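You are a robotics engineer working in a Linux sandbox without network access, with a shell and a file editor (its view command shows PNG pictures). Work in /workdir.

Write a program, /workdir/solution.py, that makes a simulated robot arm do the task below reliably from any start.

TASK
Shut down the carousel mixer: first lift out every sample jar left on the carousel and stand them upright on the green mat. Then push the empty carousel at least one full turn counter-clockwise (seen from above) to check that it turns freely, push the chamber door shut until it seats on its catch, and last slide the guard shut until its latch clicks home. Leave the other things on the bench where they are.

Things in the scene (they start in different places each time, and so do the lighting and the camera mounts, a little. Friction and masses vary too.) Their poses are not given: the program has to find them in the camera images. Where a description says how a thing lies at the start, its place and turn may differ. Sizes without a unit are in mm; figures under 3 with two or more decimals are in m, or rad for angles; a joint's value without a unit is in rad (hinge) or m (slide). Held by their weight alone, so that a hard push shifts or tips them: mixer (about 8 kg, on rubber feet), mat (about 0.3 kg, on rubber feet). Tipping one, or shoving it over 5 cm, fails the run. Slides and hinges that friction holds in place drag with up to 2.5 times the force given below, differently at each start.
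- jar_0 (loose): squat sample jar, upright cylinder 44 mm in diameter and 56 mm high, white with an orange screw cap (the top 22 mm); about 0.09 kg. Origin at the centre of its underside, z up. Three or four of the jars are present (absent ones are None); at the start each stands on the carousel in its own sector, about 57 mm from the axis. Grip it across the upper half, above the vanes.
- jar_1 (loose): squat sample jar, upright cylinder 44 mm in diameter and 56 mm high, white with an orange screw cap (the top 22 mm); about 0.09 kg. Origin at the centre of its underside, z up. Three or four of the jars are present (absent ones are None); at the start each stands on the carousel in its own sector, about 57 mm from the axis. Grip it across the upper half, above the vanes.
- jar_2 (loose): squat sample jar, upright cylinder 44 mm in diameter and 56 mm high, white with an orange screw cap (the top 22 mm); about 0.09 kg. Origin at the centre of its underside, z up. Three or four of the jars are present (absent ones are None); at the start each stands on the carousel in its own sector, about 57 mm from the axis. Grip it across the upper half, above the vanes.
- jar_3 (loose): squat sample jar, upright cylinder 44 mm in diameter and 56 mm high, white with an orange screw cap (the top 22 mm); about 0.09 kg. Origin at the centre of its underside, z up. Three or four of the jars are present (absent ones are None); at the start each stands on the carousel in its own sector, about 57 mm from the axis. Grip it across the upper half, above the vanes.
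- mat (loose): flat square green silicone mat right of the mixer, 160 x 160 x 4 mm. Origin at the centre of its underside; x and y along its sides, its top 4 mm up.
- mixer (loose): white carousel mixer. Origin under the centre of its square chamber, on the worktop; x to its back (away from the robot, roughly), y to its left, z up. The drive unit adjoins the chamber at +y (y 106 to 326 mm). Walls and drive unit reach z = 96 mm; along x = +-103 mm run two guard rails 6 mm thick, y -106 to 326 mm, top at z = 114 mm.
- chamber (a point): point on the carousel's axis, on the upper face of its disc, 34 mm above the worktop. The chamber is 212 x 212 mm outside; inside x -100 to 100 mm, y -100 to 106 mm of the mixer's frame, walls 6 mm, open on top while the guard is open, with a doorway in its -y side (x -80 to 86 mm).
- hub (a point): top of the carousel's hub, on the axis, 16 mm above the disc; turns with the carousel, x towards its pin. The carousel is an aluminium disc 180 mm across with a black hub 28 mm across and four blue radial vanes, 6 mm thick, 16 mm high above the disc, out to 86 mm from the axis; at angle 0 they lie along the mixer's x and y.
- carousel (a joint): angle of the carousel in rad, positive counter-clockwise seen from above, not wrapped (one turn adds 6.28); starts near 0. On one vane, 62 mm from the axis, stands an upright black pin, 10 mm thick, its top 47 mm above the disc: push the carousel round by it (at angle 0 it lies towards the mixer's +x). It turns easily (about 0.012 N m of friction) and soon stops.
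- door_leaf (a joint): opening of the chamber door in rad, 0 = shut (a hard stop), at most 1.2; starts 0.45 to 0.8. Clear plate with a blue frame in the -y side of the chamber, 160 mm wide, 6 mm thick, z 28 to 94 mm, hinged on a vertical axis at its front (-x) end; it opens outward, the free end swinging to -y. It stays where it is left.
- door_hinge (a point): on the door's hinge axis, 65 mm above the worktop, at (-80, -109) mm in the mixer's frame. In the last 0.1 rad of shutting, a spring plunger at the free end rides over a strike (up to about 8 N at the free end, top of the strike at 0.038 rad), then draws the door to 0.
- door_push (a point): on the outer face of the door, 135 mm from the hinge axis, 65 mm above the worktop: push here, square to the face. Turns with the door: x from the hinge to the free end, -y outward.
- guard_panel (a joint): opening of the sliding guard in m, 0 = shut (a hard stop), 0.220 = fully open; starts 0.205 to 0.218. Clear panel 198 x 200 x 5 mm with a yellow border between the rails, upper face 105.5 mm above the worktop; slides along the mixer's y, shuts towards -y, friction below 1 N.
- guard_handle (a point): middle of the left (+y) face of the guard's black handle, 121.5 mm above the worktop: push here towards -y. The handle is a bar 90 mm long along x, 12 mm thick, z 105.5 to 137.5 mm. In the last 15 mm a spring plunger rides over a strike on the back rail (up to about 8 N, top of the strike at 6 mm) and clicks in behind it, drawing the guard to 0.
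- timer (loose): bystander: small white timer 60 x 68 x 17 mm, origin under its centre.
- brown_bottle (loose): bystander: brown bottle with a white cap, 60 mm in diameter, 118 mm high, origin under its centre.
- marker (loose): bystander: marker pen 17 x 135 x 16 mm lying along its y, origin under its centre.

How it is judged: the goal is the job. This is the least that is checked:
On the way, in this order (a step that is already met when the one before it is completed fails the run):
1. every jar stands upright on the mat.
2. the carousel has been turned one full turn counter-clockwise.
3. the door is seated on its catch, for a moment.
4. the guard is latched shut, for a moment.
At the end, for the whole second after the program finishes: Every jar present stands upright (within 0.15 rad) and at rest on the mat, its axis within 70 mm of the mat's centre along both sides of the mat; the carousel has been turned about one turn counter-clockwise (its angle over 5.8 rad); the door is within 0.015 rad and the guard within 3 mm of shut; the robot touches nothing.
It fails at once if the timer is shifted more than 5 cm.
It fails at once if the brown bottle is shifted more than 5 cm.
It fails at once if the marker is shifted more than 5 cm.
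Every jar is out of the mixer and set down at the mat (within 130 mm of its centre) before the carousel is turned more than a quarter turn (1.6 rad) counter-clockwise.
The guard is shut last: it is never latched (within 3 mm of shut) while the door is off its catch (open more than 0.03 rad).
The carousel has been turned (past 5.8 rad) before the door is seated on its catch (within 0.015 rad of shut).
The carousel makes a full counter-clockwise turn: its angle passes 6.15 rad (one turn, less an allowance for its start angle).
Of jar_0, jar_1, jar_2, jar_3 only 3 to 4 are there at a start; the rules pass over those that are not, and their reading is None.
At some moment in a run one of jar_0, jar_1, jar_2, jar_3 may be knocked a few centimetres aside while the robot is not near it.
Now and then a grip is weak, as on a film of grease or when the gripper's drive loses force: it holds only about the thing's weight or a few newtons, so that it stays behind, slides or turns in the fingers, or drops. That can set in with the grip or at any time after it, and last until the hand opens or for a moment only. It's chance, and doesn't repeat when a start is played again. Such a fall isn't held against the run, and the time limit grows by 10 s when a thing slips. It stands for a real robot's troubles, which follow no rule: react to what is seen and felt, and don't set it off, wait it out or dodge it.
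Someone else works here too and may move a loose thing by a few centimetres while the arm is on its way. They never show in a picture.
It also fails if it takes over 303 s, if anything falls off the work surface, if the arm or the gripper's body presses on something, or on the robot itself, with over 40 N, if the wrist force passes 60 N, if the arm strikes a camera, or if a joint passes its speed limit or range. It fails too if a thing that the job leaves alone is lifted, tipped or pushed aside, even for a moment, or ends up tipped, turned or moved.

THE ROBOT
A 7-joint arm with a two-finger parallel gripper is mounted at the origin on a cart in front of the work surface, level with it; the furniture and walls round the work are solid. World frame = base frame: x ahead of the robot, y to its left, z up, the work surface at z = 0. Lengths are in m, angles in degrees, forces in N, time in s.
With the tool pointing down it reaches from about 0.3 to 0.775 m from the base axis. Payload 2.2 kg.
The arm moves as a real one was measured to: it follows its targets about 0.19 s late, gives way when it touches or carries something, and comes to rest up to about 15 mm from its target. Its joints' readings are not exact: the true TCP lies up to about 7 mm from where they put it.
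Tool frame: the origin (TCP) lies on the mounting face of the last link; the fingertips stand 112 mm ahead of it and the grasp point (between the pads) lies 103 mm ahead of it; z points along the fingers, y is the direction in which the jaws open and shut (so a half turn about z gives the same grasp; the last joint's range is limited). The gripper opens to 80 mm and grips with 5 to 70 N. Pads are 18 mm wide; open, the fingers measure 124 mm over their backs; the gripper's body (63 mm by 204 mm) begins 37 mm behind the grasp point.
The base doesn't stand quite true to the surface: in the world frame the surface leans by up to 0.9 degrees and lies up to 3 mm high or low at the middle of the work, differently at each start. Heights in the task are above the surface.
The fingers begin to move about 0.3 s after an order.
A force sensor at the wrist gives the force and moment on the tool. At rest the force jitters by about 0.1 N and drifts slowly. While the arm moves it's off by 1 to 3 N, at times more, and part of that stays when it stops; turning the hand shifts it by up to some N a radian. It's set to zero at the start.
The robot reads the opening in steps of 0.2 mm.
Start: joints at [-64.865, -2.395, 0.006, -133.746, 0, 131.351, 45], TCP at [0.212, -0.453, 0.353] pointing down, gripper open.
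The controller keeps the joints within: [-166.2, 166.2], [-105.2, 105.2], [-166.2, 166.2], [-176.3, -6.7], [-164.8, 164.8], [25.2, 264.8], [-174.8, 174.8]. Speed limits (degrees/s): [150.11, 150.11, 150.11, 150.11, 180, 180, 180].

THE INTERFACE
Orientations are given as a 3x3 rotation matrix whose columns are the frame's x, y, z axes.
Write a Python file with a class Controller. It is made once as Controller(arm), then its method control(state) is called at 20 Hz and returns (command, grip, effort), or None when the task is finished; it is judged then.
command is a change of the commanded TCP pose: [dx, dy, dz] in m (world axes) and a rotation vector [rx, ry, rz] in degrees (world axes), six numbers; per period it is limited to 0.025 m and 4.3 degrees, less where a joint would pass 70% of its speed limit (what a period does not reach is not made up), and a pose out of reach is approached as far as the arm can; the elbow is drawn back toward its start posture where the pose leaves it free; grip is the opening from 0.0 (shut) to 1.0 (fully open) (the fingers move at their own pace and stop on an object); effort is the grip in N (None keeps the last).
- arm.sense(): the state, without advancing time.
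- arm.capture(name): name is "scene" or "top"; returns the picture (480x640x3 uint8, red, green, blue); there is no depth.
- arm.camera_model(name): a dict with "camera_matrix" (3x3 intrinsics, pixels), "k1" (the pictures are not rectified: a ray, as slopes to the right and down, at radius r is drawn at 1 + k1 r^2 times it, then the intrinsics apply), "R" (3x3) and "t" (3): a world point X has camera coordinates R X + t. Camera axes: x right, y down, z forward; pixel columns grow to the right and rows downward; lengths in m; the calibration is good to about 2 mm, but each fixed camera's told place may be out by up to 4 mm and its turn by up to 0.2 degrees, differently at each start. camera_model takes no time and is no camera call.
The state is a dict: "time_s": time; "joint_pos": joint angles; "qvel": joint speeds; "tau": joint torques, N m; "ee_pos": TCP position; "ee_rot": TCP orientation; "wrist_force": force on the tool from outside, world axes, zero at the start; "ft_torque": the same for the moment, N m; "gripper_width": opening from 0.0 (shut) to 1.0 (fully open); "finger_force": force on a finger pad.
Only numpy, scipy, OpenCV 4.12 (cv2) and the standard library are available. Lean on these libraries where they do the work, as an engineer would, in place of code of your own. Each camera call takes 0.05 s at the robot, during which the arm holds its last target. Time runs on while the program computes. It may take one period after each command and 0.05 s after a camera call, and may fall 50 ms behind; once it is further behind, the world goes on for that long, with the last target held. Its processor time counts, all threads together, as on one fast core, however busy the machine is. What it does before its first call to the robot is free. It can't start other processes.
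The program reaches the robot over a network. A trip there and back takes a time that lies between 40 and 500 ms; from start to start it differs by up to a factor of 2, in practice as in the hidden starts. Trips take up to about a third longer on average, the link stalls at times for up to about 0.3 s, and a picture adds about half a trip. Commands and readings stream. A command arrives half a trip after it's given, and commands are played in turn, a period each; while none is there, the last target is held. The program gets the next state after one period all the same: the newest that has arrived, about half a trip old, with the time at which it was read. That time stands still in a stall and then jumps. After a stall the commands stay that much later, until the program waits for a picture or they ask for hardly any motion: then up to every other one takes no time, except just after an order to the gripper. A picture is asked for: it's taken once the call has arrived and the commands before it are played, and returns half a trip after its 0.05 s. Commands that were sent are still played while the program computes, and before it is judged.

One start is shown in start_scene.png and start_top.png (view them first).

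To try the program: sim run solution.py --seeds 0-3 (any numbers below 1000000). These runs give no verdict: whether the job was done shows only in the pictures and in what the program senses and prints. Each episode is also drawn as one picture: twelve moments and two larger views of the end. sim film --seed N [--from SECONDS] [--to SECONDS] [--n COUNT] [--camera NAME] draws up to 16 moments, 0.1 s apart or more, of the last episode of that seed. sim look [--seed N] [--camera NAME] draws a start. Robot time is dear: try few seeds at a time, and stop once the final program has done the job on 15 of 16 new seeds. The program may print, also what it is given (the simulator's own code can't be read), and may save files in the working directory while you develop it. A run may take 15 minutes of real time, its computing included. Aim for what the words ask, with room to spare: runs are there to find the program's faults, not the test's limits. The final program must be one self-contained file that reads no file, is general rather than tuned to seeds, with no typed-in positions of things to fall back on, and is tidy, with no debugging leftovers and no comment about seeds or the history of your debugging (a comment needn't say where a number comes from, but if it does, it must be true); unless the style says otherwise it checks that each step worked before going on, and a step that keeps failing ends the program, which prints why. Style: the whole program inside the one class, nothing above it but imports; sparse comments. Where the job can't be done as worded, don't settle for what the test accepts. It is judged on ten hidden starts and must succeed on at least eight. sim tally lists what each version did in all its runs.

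View /workdir/start_scene.png

View /workdir/start_top.png

```bash
cd /workdir; ls -la; sim --help; sim run --help; sim look --help; sim film --help; nproc; python3 -V
```

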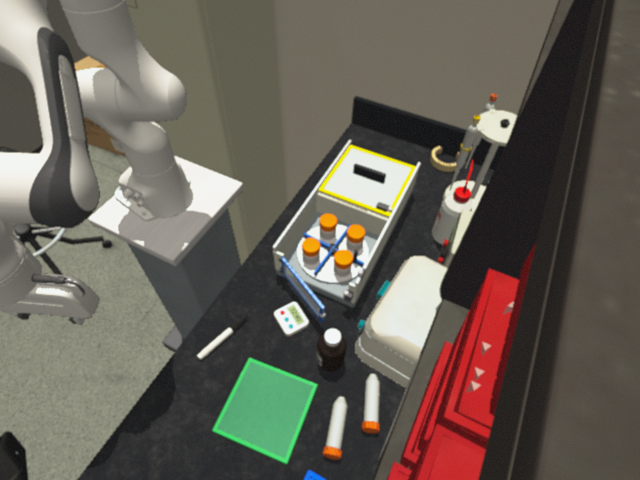

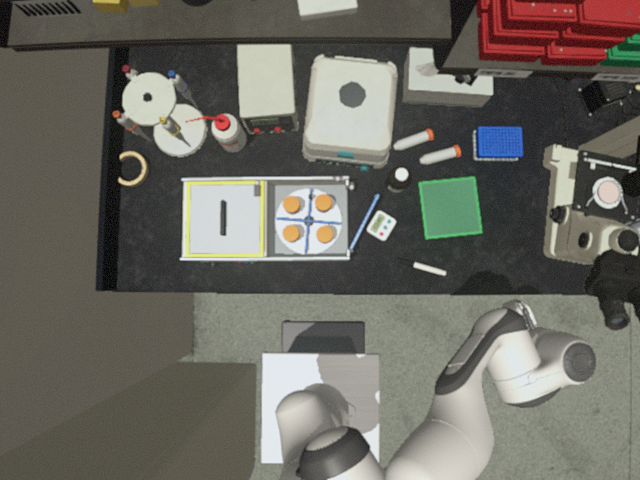

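```text
total 976
drwxr-xr-x  3 agent agent   4096 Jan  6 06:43 .
drwxr-xr-x 23 root  root    4096 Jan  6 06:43 ..
drwxr-xr-x  2 agent agent   4096 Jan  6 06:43 pics
-rw-r--r--  1 agent agent 455808 Jan  1  1970 start_scene.png
-rw-r--r--  1 agent agent 524940 Jan  1  1970 start_top.png
usage: sim [-h] {run,look,film,tally} ...

positional arguments:
  {run,look,film,tally}

options:
  -h, --help            show this help message and exit
usage: sim run [-h] [--seeds SEEDS] [--film] program

positional arguments:
  program

options:
  -h, --help     show this help message and exit
  --seeds SEEDS
  --film
usage: sim look [-h] [--seed SEED] [--camera CAMERA]

options:
  -h, --help       show this help message and exit
  --seed SEED
  --camera CAMERA
usage: sim film [-h] [--seed SEED] [--from START] [--to STOP] [--n N]
                [--camera CAMERA]

options:
  -h, --help       show this help message and exit
  --seed SEED
  --from START
  --to STOP
  --n N
  --camera CAMERA
4
Python 3.13.15
```

```bash
cd /workdir; for s in 0 1 2 3; do sim look --seed $s --camera top; sim look --seed $s --camera scene; done; ls pics; python3 -c "import cv2,scipy,numpy;print(cv2.__version__,scipy.__version__,numpy.__version__)"; pip list 2>/dev/null; sim tally
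```

```text
picture: /workdir/pics/look_1.png
picture: /workdir/pics/look_2.png
picture: /workdir/pics/look_3.png
picture: /workdir/pics/look_4.png
picture: /workdir/pics/look_5.png
picture: /workdir/pics/look_6.png
picture: /workdir/pics/look_7.png
picture: /workdir/pics/look_8.png
look_1.png
look_2.png
look_3.png
look_4.png
look_5.png
look_6.png
look_7.png
look_8.png
4.12.0 1.16.1 2.3.5
no runs yet
```

```bash
cd /workdir; mkdir -p data; cat > probe.py <<'E'
import numpy as np, pickle, time, os
class Controller:
    def __init__(s, arm):
        s.arm=arm
    def control(s, st):
        a=s.arm
        d={'st':st}
        for n in ('top','scene'):
            d[n]=[a.capture(n) for _ in range(2)]
            d[n+'_m']=a.camera_model(n)
        d['st2']=a.sense()
        k=len([f for f in os.listdir('/workdir/data') if f.startswith('p')])
        print(k, d['top_m'], d['scene_m'], st, d['st2']['time_s'])
        pickle.dump(d,open('/workdir/data/p%d_%d.pkl'%(k,os.getpid()),'wb'))
        return None
E
sim run probe.py --seeds 0; ls data pics
```

```bash
cd /workdir; python3 -c "
import cv2,numpy as np
I=[cv2.imread(f'pics/look_{i}.png') for i in range(1,9)]
print(I[0].shape)
cv2.imwrite('m.png',np.vstack([np.hstack(I[0:2]),np.hstack(I[2:4])]))
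cv2.imwrite('m2.png',np.vstack([np.hstack(I[4:6]),np.hstack(I[6:8])]))"
```

View /workdir/m.png

View /workdir/m2.png

```text
seed 0: ran (2.15 s)
  peaks (forces smoothed over 0.04 s; joint_speed as a share of its limit): {'wrist_N': 0.08, 'joint_speed': 0.0}
  printed:
    0 {'camera_matrix': array([[511.4526296 ,   0.        , 319.77745308],
           [  0.        , 511.4526296 , 233.67986646],
           [  0.        ,   0.        ,   1.        ]]), 'k1': -0.10126030386419915, 'R': array([[ 0.00409678, -0.99997061, -0.00648033],
           [-0.9964868 , -0.00354025, -0.0836751 ],
           [ 0.0836497 ,  0.00680036, -0.99647202]]), 't': array([0.00354967, 0.49698922, 1.3729704 ])} {'camera_matrix': array([[411.66466754,   0.        , 318.85318043],
           [  0.        , 411.66466754, 239.78667728],
           [  0.        ,   0.        ,   1.        ]]), 'k1': -0.011636570270619722, 'R': array([[ 0.90144682,  0.43265987, -0.01410902],
           [ 0.32956334, -0.70704846, -0.62567601],
           [-0.28068066,  0.55936384, -0.77995542]]), 't': array([-0.40541819, -0.10572094,  1.16870912])} {'time_s': 0.0, 'joint_pos': array([-6.48648880e+01, -2.32788993e+00,  6.37893276e-03, -1.33852469e+02,
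           -6.14097331e-05,  1.31353803e+02,  4.50007469e+01]), 'qvel': array([-0.05994724, -0.00895152, -0.06040526,  0.03086577,  0.01984482,
            0.04268167, -0.00072554]), 'tau': array([ -0.10869817, -26.92545034,  -0.11596706,  21.17570088,
             0.46785643,   2.39304566,   0.12275102]), 'ee_pos': array([ 0.21219802, -0.4521416 ,  0.35202434]), 'ee_rot': array([[ 4.24840892e-01, -9.05267143e-01, -1.27114490e-03],
           [-9.05263129e-01, -4.24842793e-01,  2.69595921e-03],
           [-2.98060004e-03,  5.36688967e-06, -9.99995558e-01]]), 'wrist_force': array([0., 0., 0.]), 'ft_torque': array([-0.00329384, -0.00213058, -0.00495447]), 'finger_force': 0.0, 'gripper_width': 0.9999503105590062} 0.8
1 run
data:
p0_958.pkl

pics:
look_1.png
look_2.png
look_3.png
look_4.png
look_5.png
look_6.png
look_7.png
look_8.png
```

```text
(480, 640, 3)
```

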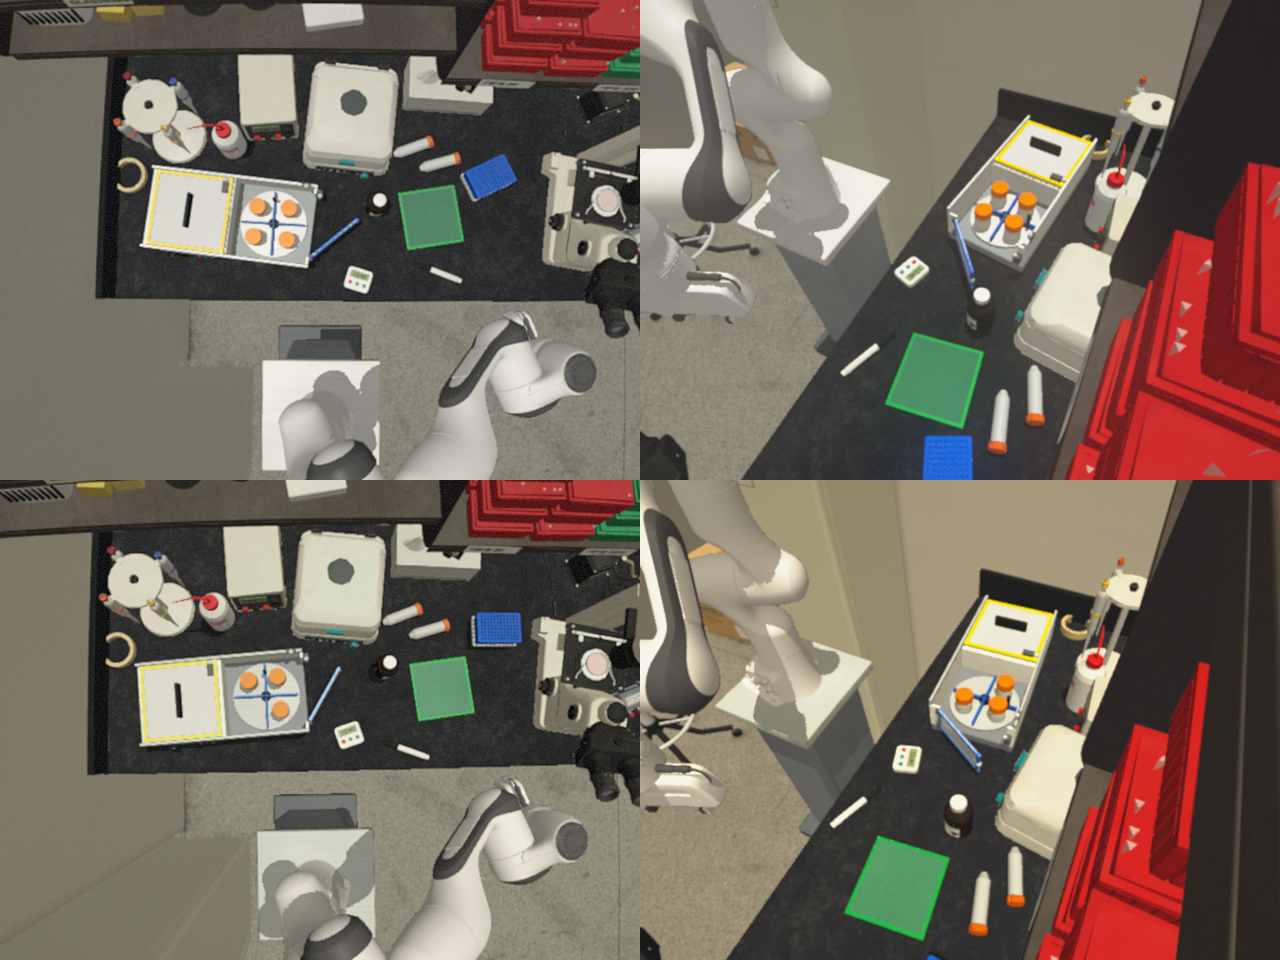

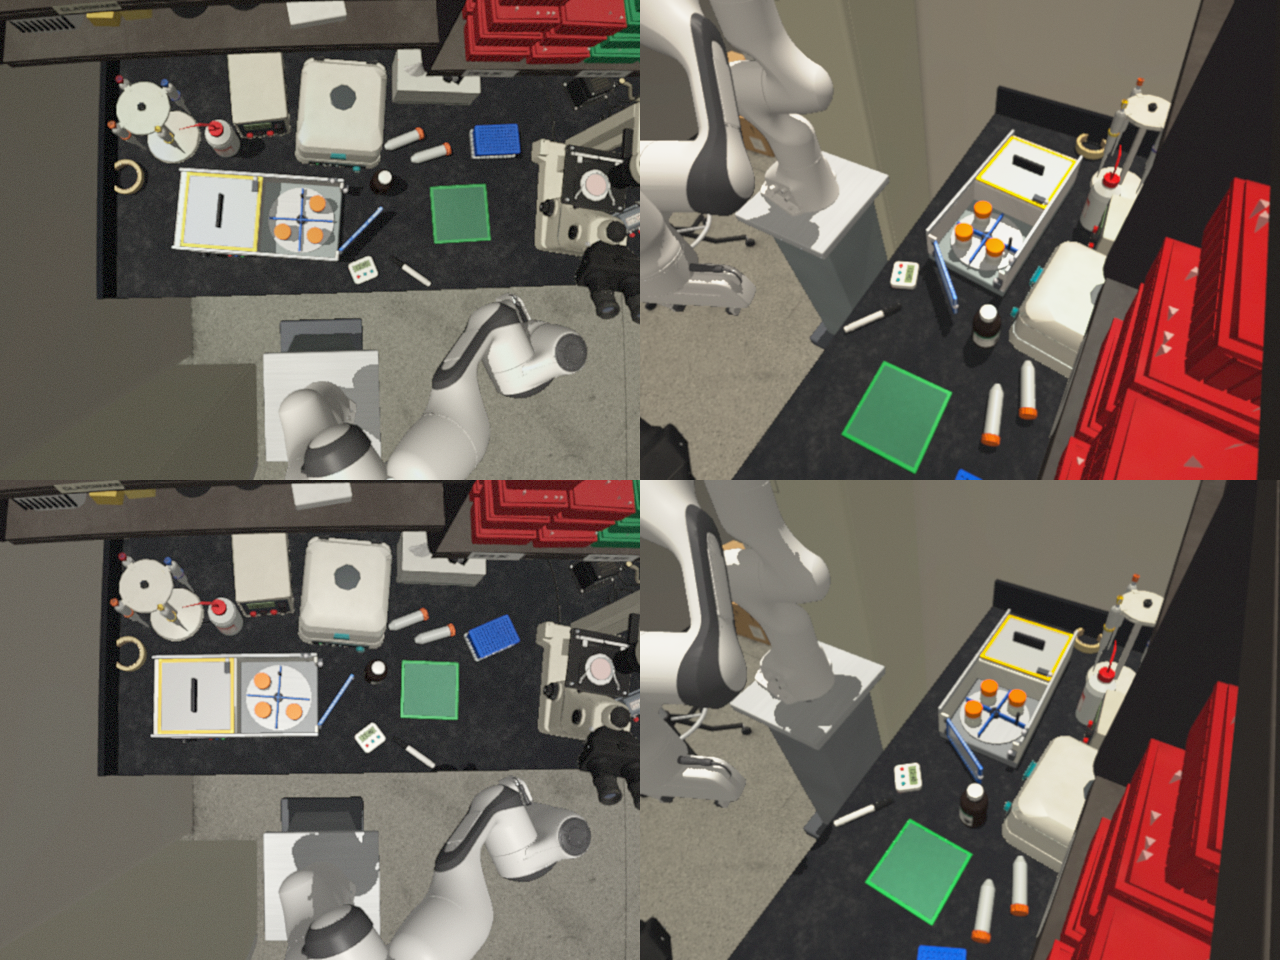

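```bash
cd /workdir; rm data/*; sed -i 's/^        print(k.*/        print(k, d["st2"]["time_s"], st["ee_pos"])/; s/p%d_%d.pkl.%(k,os.getpid())/p%02d.pkl'"'"'%k/' probe.py; for s in $(seq 0 15); do sim run probe.py --seeds $s | grep -A1 printed | tail -1; done; ls data
```

```text
    0 0.8 [ 0.21219802 -0.4521416   0.35202434]
    1 0.6417 [ 0.21219584 -0.45214014  0.35202151]
    2 0.8083 [ 0.21220437 -0.45214199  0.35202249]
    3 0.875 [ 0.21220295 -0.45213266  0.35202882]
    4 0.6 [ 0.21219796 -0.45213986  0.35202789]
    5 0.7667 [ 0.21219863 -0.45214121  0.35201728]
    6 0.7917 [ 0.21219357 -0.45214432  0.35202571]
    7 0.8667 [ 0.21219522 -0.4521394   0.35201481]
    8 0.6083 [ 0.21219125 -0.45214372  0.35203108]
    9 0.725 [ 0.21220578 -0.45213768  0.35203805]
    10 0.8667 [ 0.21219849 -0.45214539  0.35201844]
    11 0.7 [ 0.21219071 -0.45212971  0.35202529]
    12 0.6333 [ 0.21219274 -0.45212982  0.35203175]
    13 0.8083 [ 0.21220106 -0.4521424   0.3520256 ]
    14 0.85 [ 0.21218186 -0.45213794  0.35203062]
    15 0.9 [ 0.21219239 -0.45214832  0.35202359]
p00.pkl
p01.pkl
p02.pkl
p03.pkl
p04.pkl
p05.pkl
p06.pkl
p07.pkl
p08.pkl
p09.pkl
p10.pkl
p11.pkl
p12.pkl
p13.pkl
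p14.pkl
p15.pkl
```

```bash
cd /workdir; cat > v.py <<'E'
import pickle,cv2,numpy as np
D=[pickle.load(open(f'data/p{i:02d}.pkl','rb')) for i in range(16)]
def proj(m,X):
    c=X@m['R'].T+m['t']; u=c[...,:2]/c[...,2:]; u=u*(1+m['k1']*(u**2).sum(-1,keepdims=True))
    K=m['camera_matrix']; return u*[K[0,0],K[1,1]]+K[:2,2]
def ortho(im,m,z,x0=.3,x1=.8,y0=-.5,y1=.5,res=.002):
    xs=np.arange(x1,x0,-res); ys=np.arange(y1,y0,-res)
    X=np.stack([*np.meshgrid(xs,ys,indexing='ij'),np.full((len(xs),len(ys)),z)],-1)
    p=proj(m,X).astype(np.float32)
    return cv2.remap(im,p[...,0],p[...,1],cv2.INTER_CUBIC)
if __name__=='__main__':
    O=[ortho(d['top'][0],d['top_m'],0.02)[...,::-1] for d in D]
    cv2.imwrite('m.png',np.vstack([np.hstack(O[i:i+4]) for i in range(0,16,4)]))
    d=D[0]
    a=cv2.resize(d['top'][0][150:290,130:400],None,fx=5,fy=5,interpolation=cv2.INTER_CUBIC)
    b=cv2.resize(d['scene'][0][110:340,240:510],None,fx=5,fy=5,interpolation=cv2.INTER_CUBIC)
    cv2.imwrite('m2.png',np.vstack([a,b])[...,::-1])
    for d in D[:5]:
        for n in('top','scene'): m=d[n+'_m'];print(n,-m['R'].T@m['t'],m['k1'])
    print((D[0]['top'][0].astype(float)-D[0]['top'][1]).std())
E
python3 v.py
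```

View /workdir/m.png

View /workdir/m2.png

```text
top [ 0.3803801  -0.00402767  1.40973521] -0.10126030386419915
scene [ 0.72833873 -0.55307527  0.8396739 ] -0.011636570270619722
top [ 0.39970878 -0.00255003  1.4050149 ] -0.10126030386419915
scene [ 0.75391859 -0.52755069  0.84311064] -0.011636570270619722
top [ 0.3630074  -0.02515659  1.42969443] -0.10126030386419915
scene [ 0.72185284 -0.55679573  0.84654102] -0.011636570270619722
top [ 0.36106023 -0.01697245  1.42200543] -0.10126030386419915
scene [ 0.72026274 -0.54042616  0.85527635] -0.011636570270619722
top [ 0.39640667 -0.00149379  1.40527155] -0.10126030386419915
scene [ 0.74735252 -0.52301973  0.86804159] -0.011636570270619722
4.2114369033248815
```

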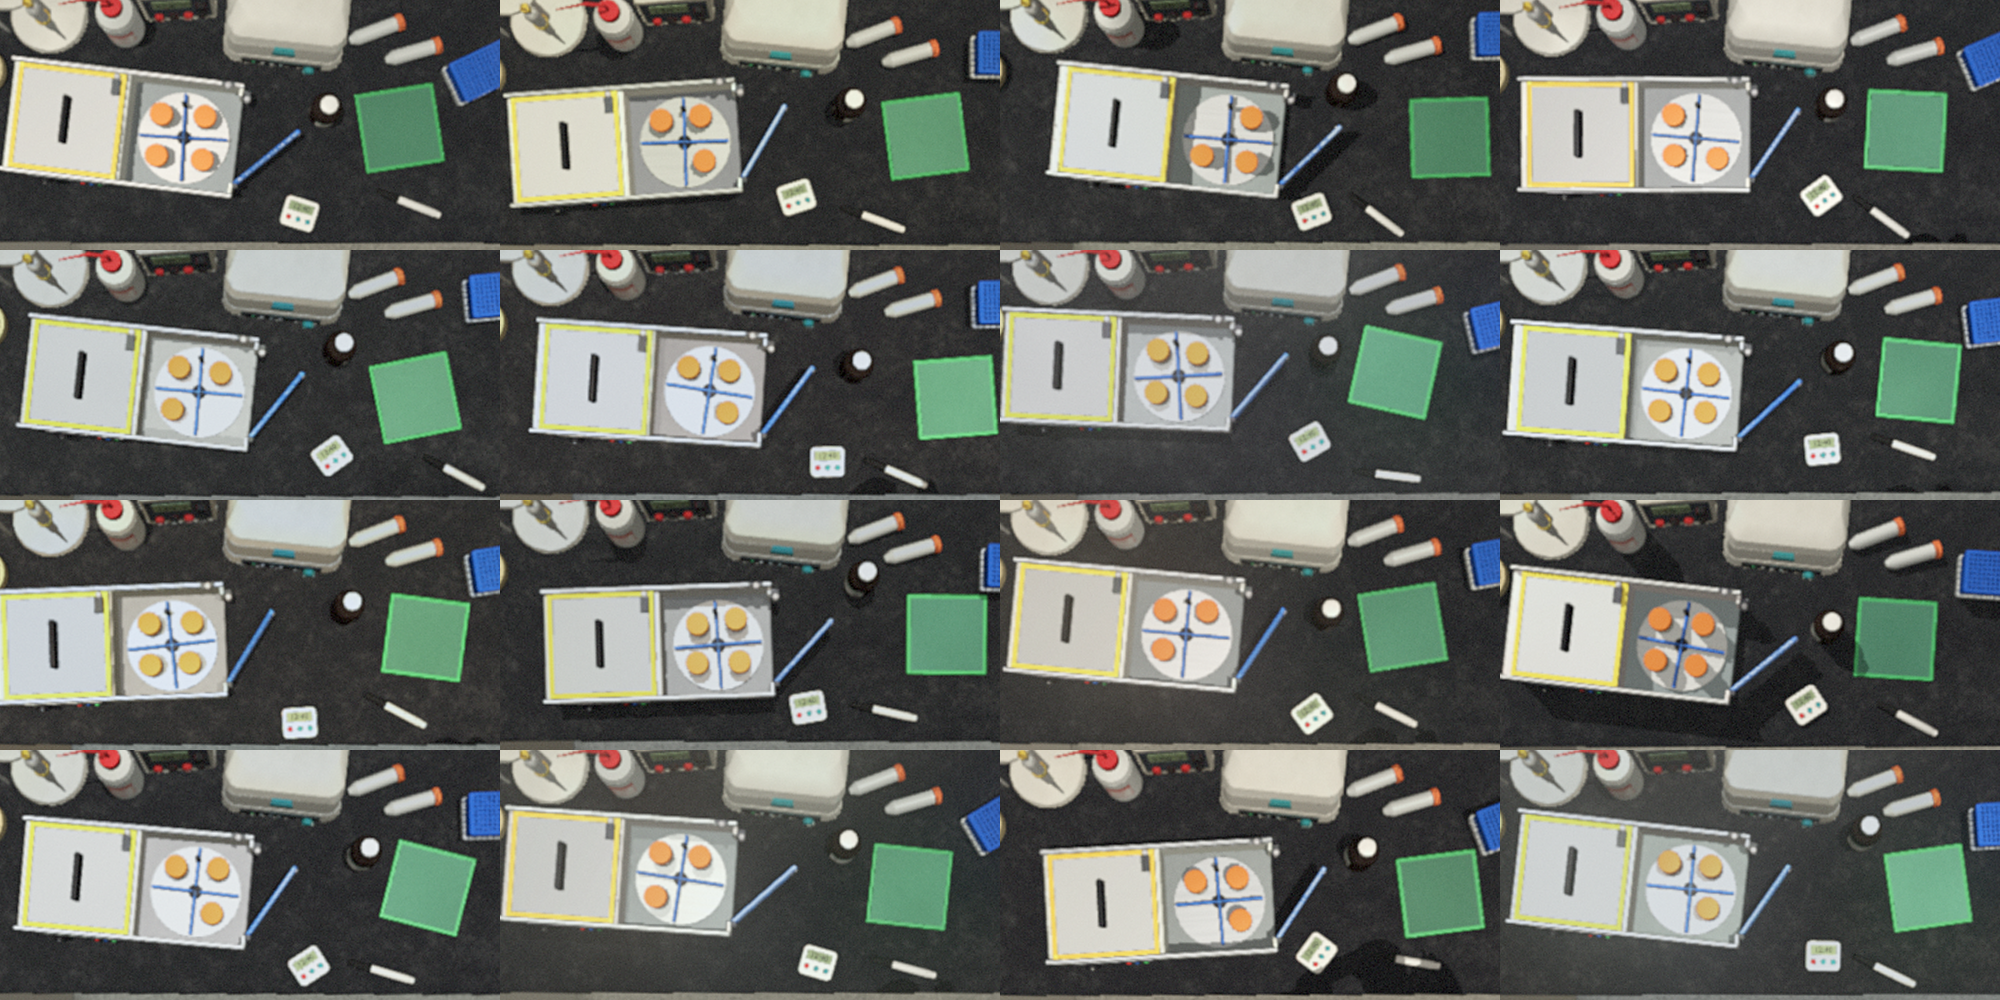

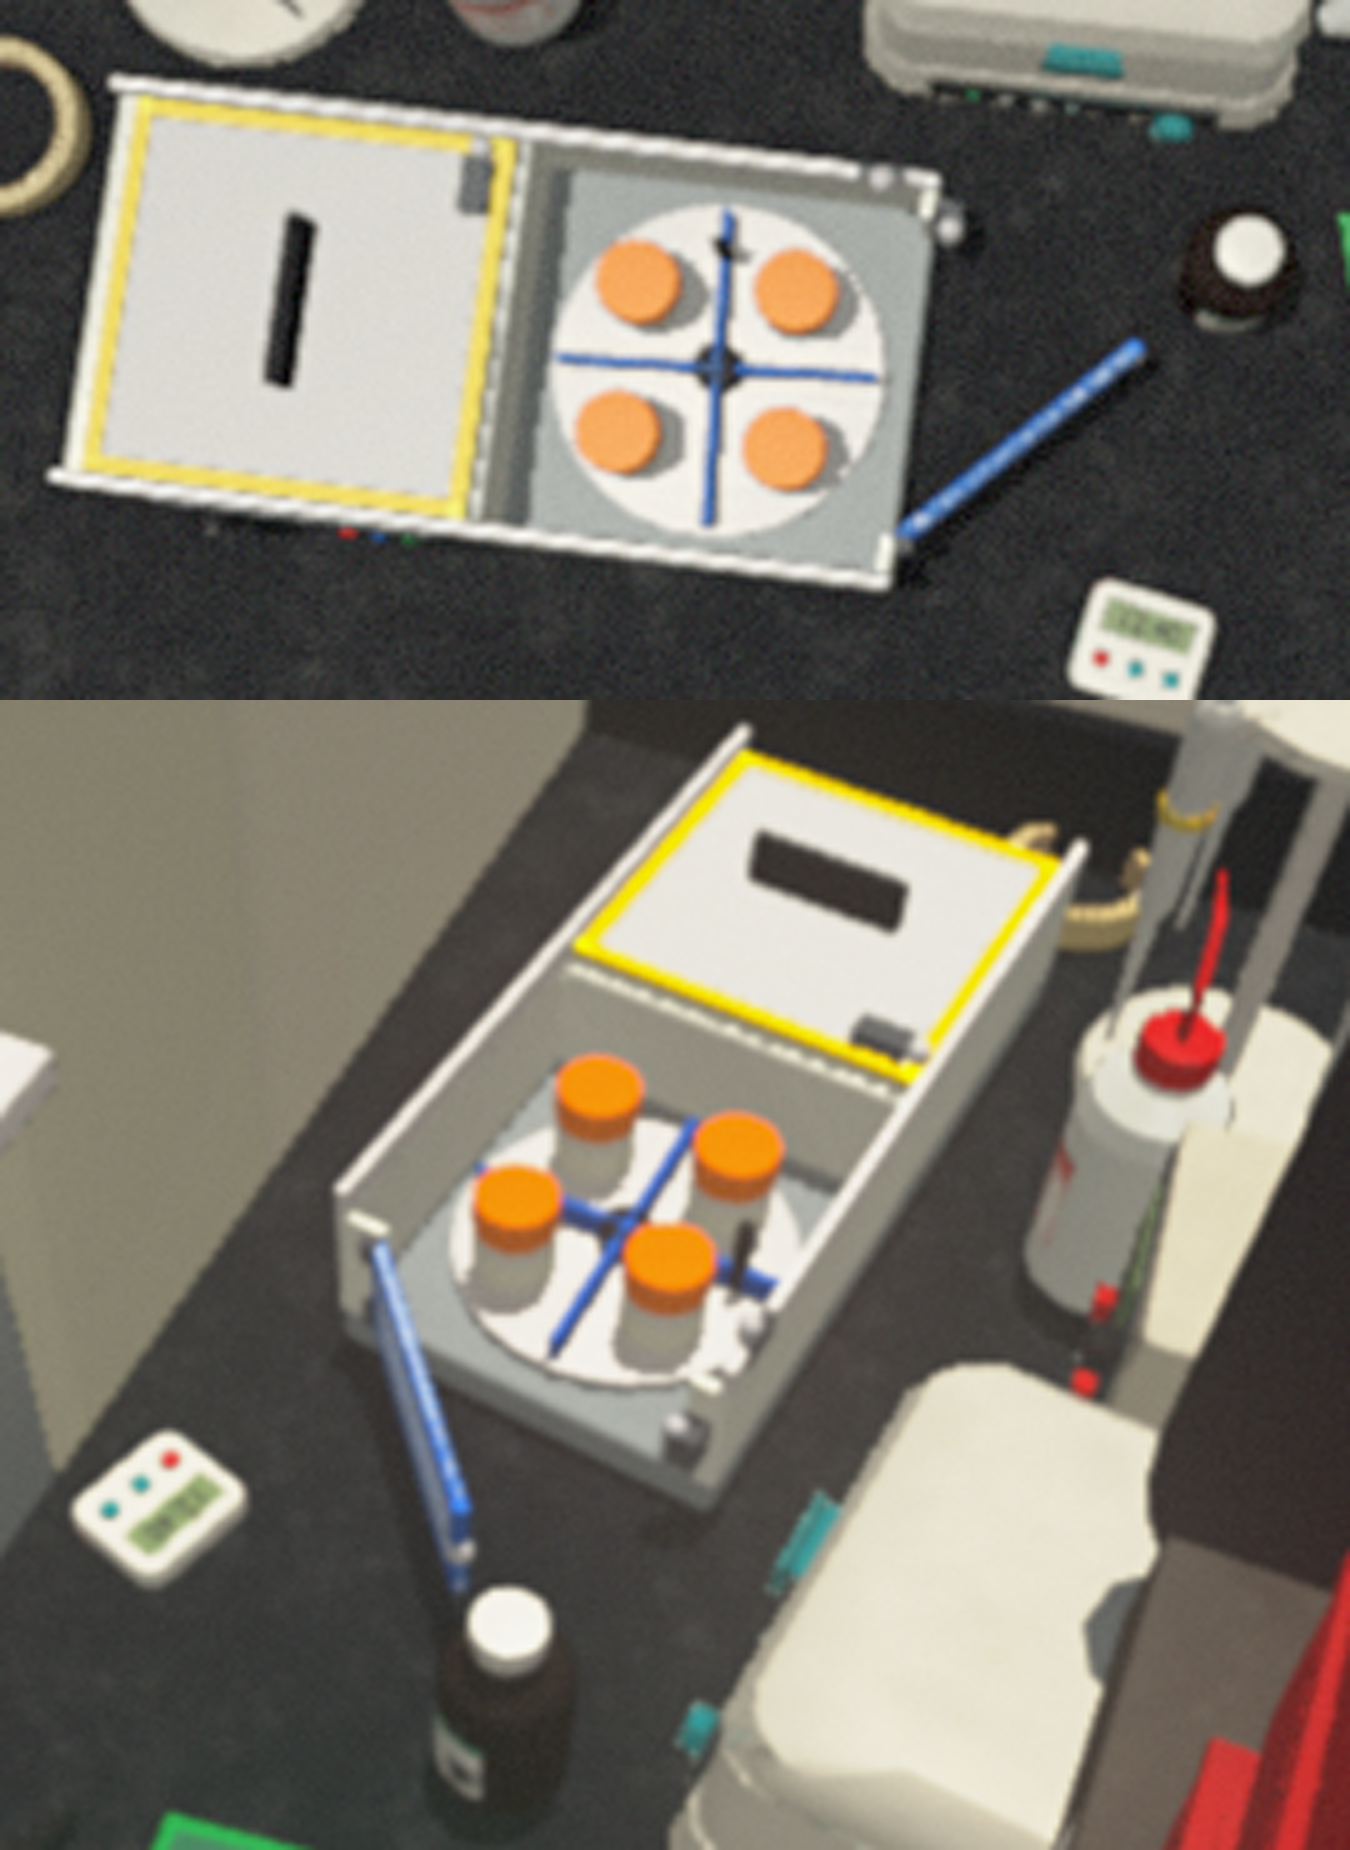

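```bash
cd /workdir; cat > v2.py <<'E'
from v import *
O=[d['scene'][0][90:480,170:520][...,::-1] for d in D[4:16]]
cv2.imwrite('m.png',np.vstack([np.hstack(O[i:i+4]) for i in range(0,12,4)]))
def feats(im):
    f=cv2.GaussianBlur(im.astype(np.float32),(0,0),.6); r,g,b=cv2.split(f); s=f.max(-1)+30
    return (np.minimum(r,g*1.6)-b)/s,(b-r)/s,(g-np.maximum(r,b))/s,(r-g)/s
rows=[]
for i in (0,6,8,11,13,15):
    F=feats(D[i]['top'][0][110:300,110:520])
    rows.append(np.hstack([np.clip(f*400,0,255) for f in F]))
cv2.imwrite('m2.png',np.vstack(rows))
E
python3 v2.py
```

View /workdir/m.png

View /workdir/m2.png

```text
[ WARN:0@0.400] global loadsave.cpp:1063 imwrite_ Unsupported depth image for selected encoder is fallbacked to CV_8U.
```

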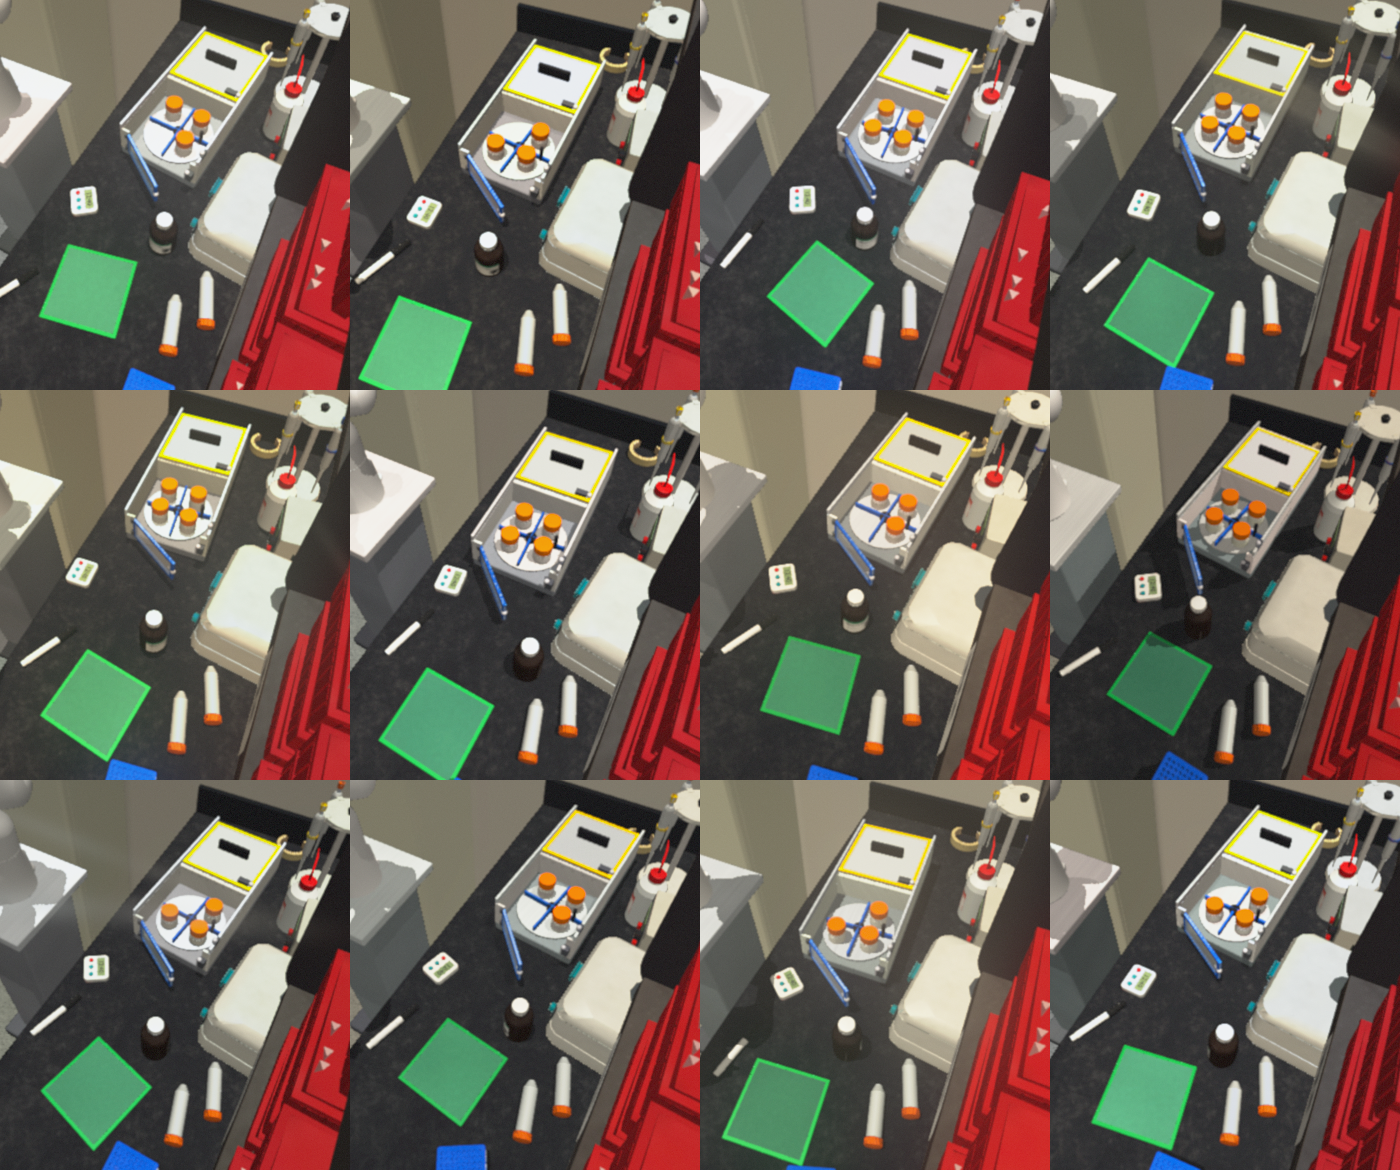

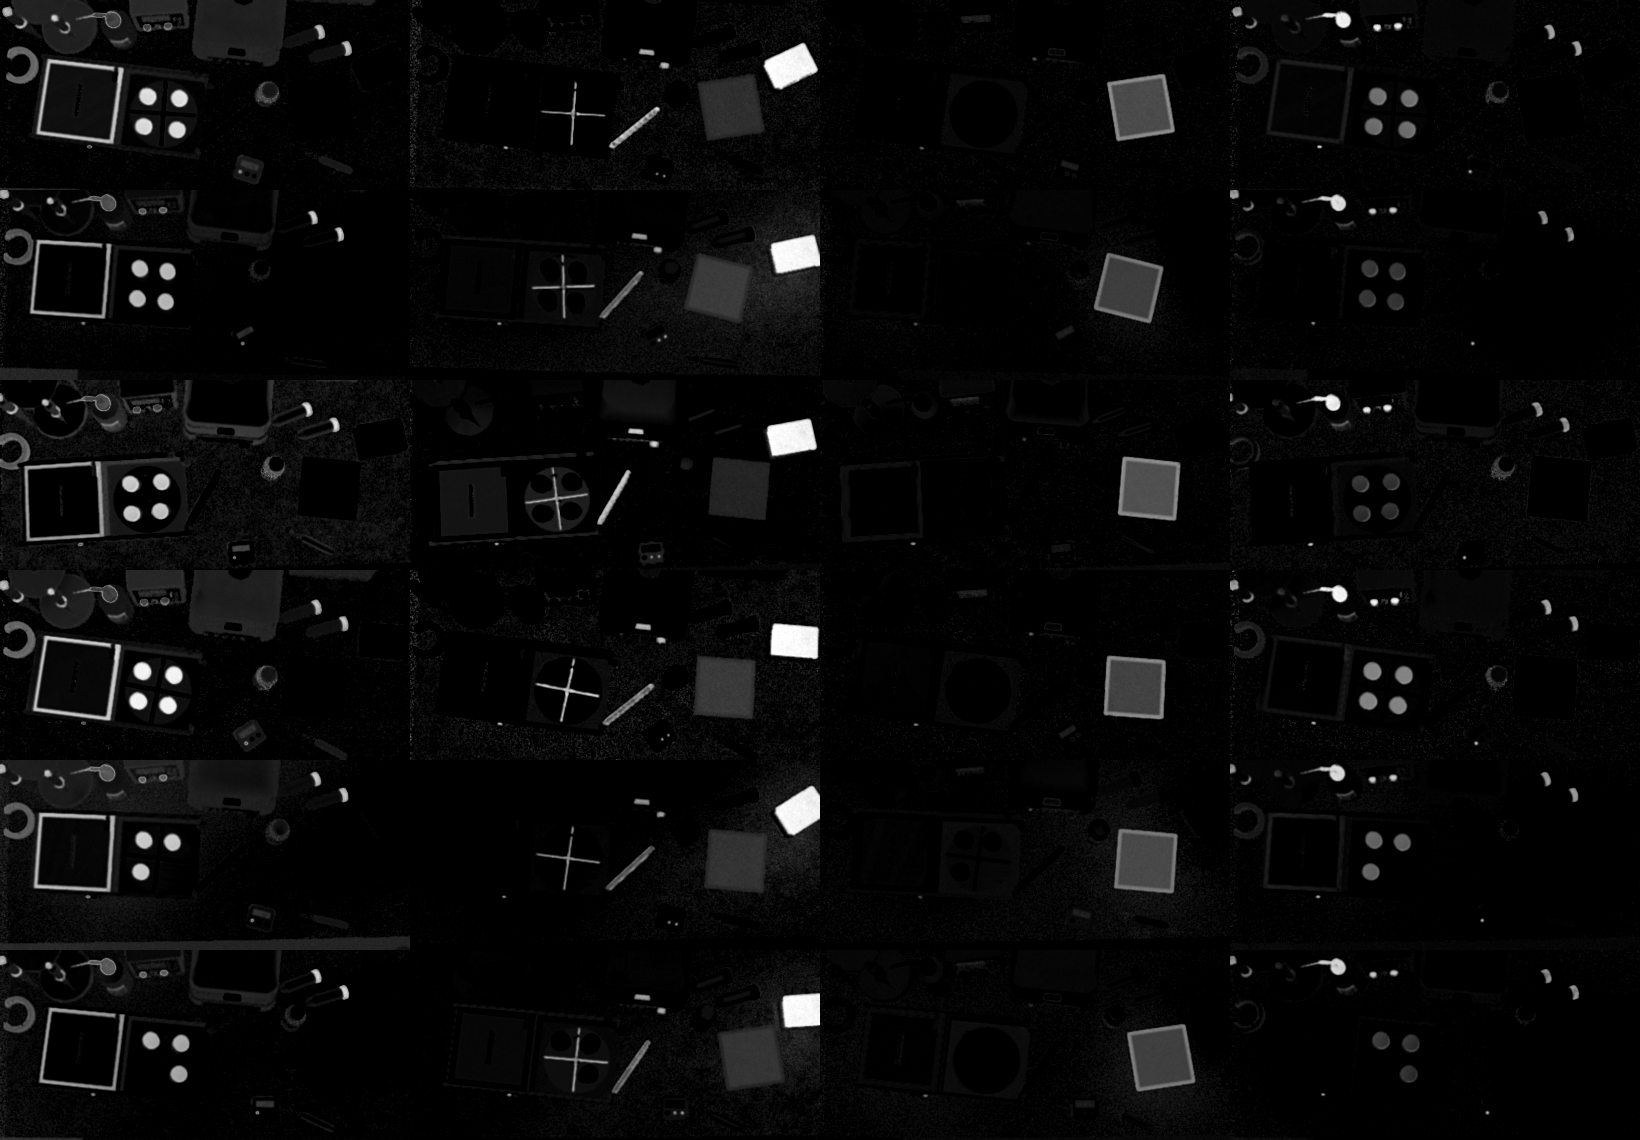

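```bash
cd /workdir; cat > v3.py <<'E'
from v import *
from scipy.optimize import minimize
from scipy.ndimage import map_coordinates
def feats(im):
    f=cv2.GaussianBlur(im.astype(np.float32),(0,0),.8); r,g,b=cv2.split(f); s=f.max(-1)+30
    return dict(warm=(np.minimum(r,g*1.6)-b)/s,blue=(b-r)/s,green=(g-np.maximum(r,b))/s,white=f.min(-1)/255)
def Rz(a): c,s=np.cos(a),np.sin(a); return np.array([[c,-s,0],[s,c,0],[0,0,1]])
def samp(F,m,X):
    p=proj(m,X); return map_coordinates(F,[p[...,1],p[...,0]],order=1,mode='nearest')
def seg(a,b,n=20): return np.linspace(a,b,n)
def ring(h,z): return np.vstack([seg([-h,-h,z],[h,-h,z]),seg([h,-h,z],[h,h,z]),seg([h,h,z],[-h,h,z]),seg([-h,h,z],[-h,-h,z])])
cross=np.vstack([seg([-.08,0,.05],[.08,0,.05]),seg([0,-.08,.05],[0,.08,.05])])
rails=np.vstack([seg([s*.103,-.1,.114],[s*.103,.32,.114],40) for s in(1,-1)])
def sc(p,F,m):
    W=lambda X:X@Rz(p[2]).T+[p[0],p[1],0]
    return samp(F['warm'],m,W(ring(.094,.1055)+[0,p[3],0])).mean()+samp(F['blue'],m,W(cross@Rz(p[4]).T)).mean()+samp(F['white'],m,W(rails)).mean()*.5
P=[]
for d in D:
    F=feats(d['top'][0]);m=d['top_m']
    o=ortho(F['warm'],m,.1055,.25,.85,-.2,.6,.004)
    best=[]
    for a in np.arange(-.3,.31,.04):
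        T=np.zeros((65,65),np.float32); q=ring(.094,0)@Rz(a).T
        cv2.polylines(T,[np.int32(np.round(32-q[:,[1,0]]/.004))],True,1,3)
        r=cv2.matchTemplate(o,T,cv2.TM_CCOEFF_NORMED);_,v,_,l=cv2.minMaxLoc(r)
        best.append((v,.85-(l[1]+32)*.004,.6-(l[0]+32)*.004,a))
    v,x,y,a=max(best); c=np.array([x,y,0])-Rz(a)@[0,.212,0]
    p=np.array([c[0],c[1],a,.212,0]); out=[]
    for n in('top','scene'):
        F=feats(d[n][0]);m=d[n+'_m']
        for k in range(2):
            p=minimize(lambda p:-sc(p,F,m),p,method='Nelder-Mead',options=dict(initial_simplex=np.vstack([p,p+np.diag([.005,.005,.02,.005,.08])]),xatol=1e-4,fatol=1e-5)).x
        out.append(p)
    print(round(v,2),out[0].round(4),(out[1]-out[0]).round(4)); P.append(out)
pickle.dump(P,open('P.pkl','wb'))
rows=[]
for k,n in enumerate(('top','scene')):
    acc=0
    for d,p in zip(D,P):
        p=p[k]; xs=np.arange(.13,-.13,-.0005);ys=np.arange(.13,-.38,-.0005)
        X=np.stack([*np.meshgrid(xs,ys,indexing='ij'),np.full((len(xs),len(ys)),.1055)],-1)+[0,p[3],0]
        u=proj(d[n+'_m'],X@Rz(p[2]).T+[p[0],p[1],0]).astype(np.float32)
        acc=acc+cv2.remap(d[n][0],u[...,0],u[...,1],cv2.INTER_CUBIC)/16.
    acc=acc.astype(np.uint8)
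    for i in range(20,1020,40): acc[::6,i]=(255,0,0)
    for i in range(20,520,40): acc[i,::6]=(255,0,0)
    rows.append(acc)
cv2.imwrite('m.png',cv2.resize(np.vstack(rows)[...,::-1],None,fx=1.5,fy=1.5))
E
python3 v3.py
```

View /workdir/m.png

```text
0.73 [ 0.5225  0.1303 -0.1222  0.2151  0.0633] [-0.0062  0.0082  0.0116  0.0004 -0.0037]
0.75 [ 0.5145  0.1285  0.063   0.2157 -0.0296] [ 0.0071 -0.0082  0.0113  0.0028 -0.0177]
0.75 [ 0.5185  0.0431 -0.1064  0.2084  0.0235] [-0.0028  0.0041  0.0172 -0.0032 -0.0119]
0.76 [ 0.521   0.1065 -0.0022  0.2116 -0.0807] [ 0.0033 -0.003   0.0092  0.0021 -0.0075]
0.72 [ 0.5151  0.1007 -0.1104  0.2154  0.0249] [-0.0007 -0.0013  0.0103  0.0028  0.001 ]
0.69 [ 0.5164  0.0797 -0.0693  0.2101 -0.0864] [ 0.0025 -0.0028  0.0164  0.0031  0.0015]
0.7 [ 0.5456  0.1399 -0.047   0.2153  0.0951] [0.0004 0.0024 0.0058 0.0014 0.0057]
0.74 [ 0.5113  0.1261 -0.075   0.2062 -0.0381] [-0.0026  0.0016  0.0086  0.001   0.0012]
0.64 [0.5079 0.154  0.0331 0.2114 0.0773] [ 0.0057 -0.0006  0.0071 -0.002  -0.0062]
0.75 [0.509  0.0634 0.031  0.2158 0.0438] [-0.0062  0.0006  0.0076  0.0019 -0.0043]
0.73 [ 0.5296  0.1256 -0.0956  0.2146  0.0075] [ 0.0008  0.0023  0.0092  0.0042 -0.0012]
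0.74 [ 0.5074  0.1351 -0.1165  0.2055 -0.0671] [ 0.0034 -0.0035  0.0062 -0.0008  0.0068]
0.74 [ 0.5145  0.1081 -0.0874  0.2142 -0.0263] [ 0.0035  0.0105  0.0085 -0.0171  0.0006]
0.71 [ 0.5405  0.1365 -0.0721  0.2141 -0.0828] [-0.0022 -0.0022  0.0084  0.0032  0.003 ]
0.76 [0.4948 0.061  0.0555 0.2149 0.0272] [ 0.0018 -0.0036  0.0028 -0.0003  0.0016]
0.71 [ 0.519   0.1167 -0.1138  0.2152  0.0164] [ 0.0035 -0.0046  0.0129  0.0011 -0.0156]
```

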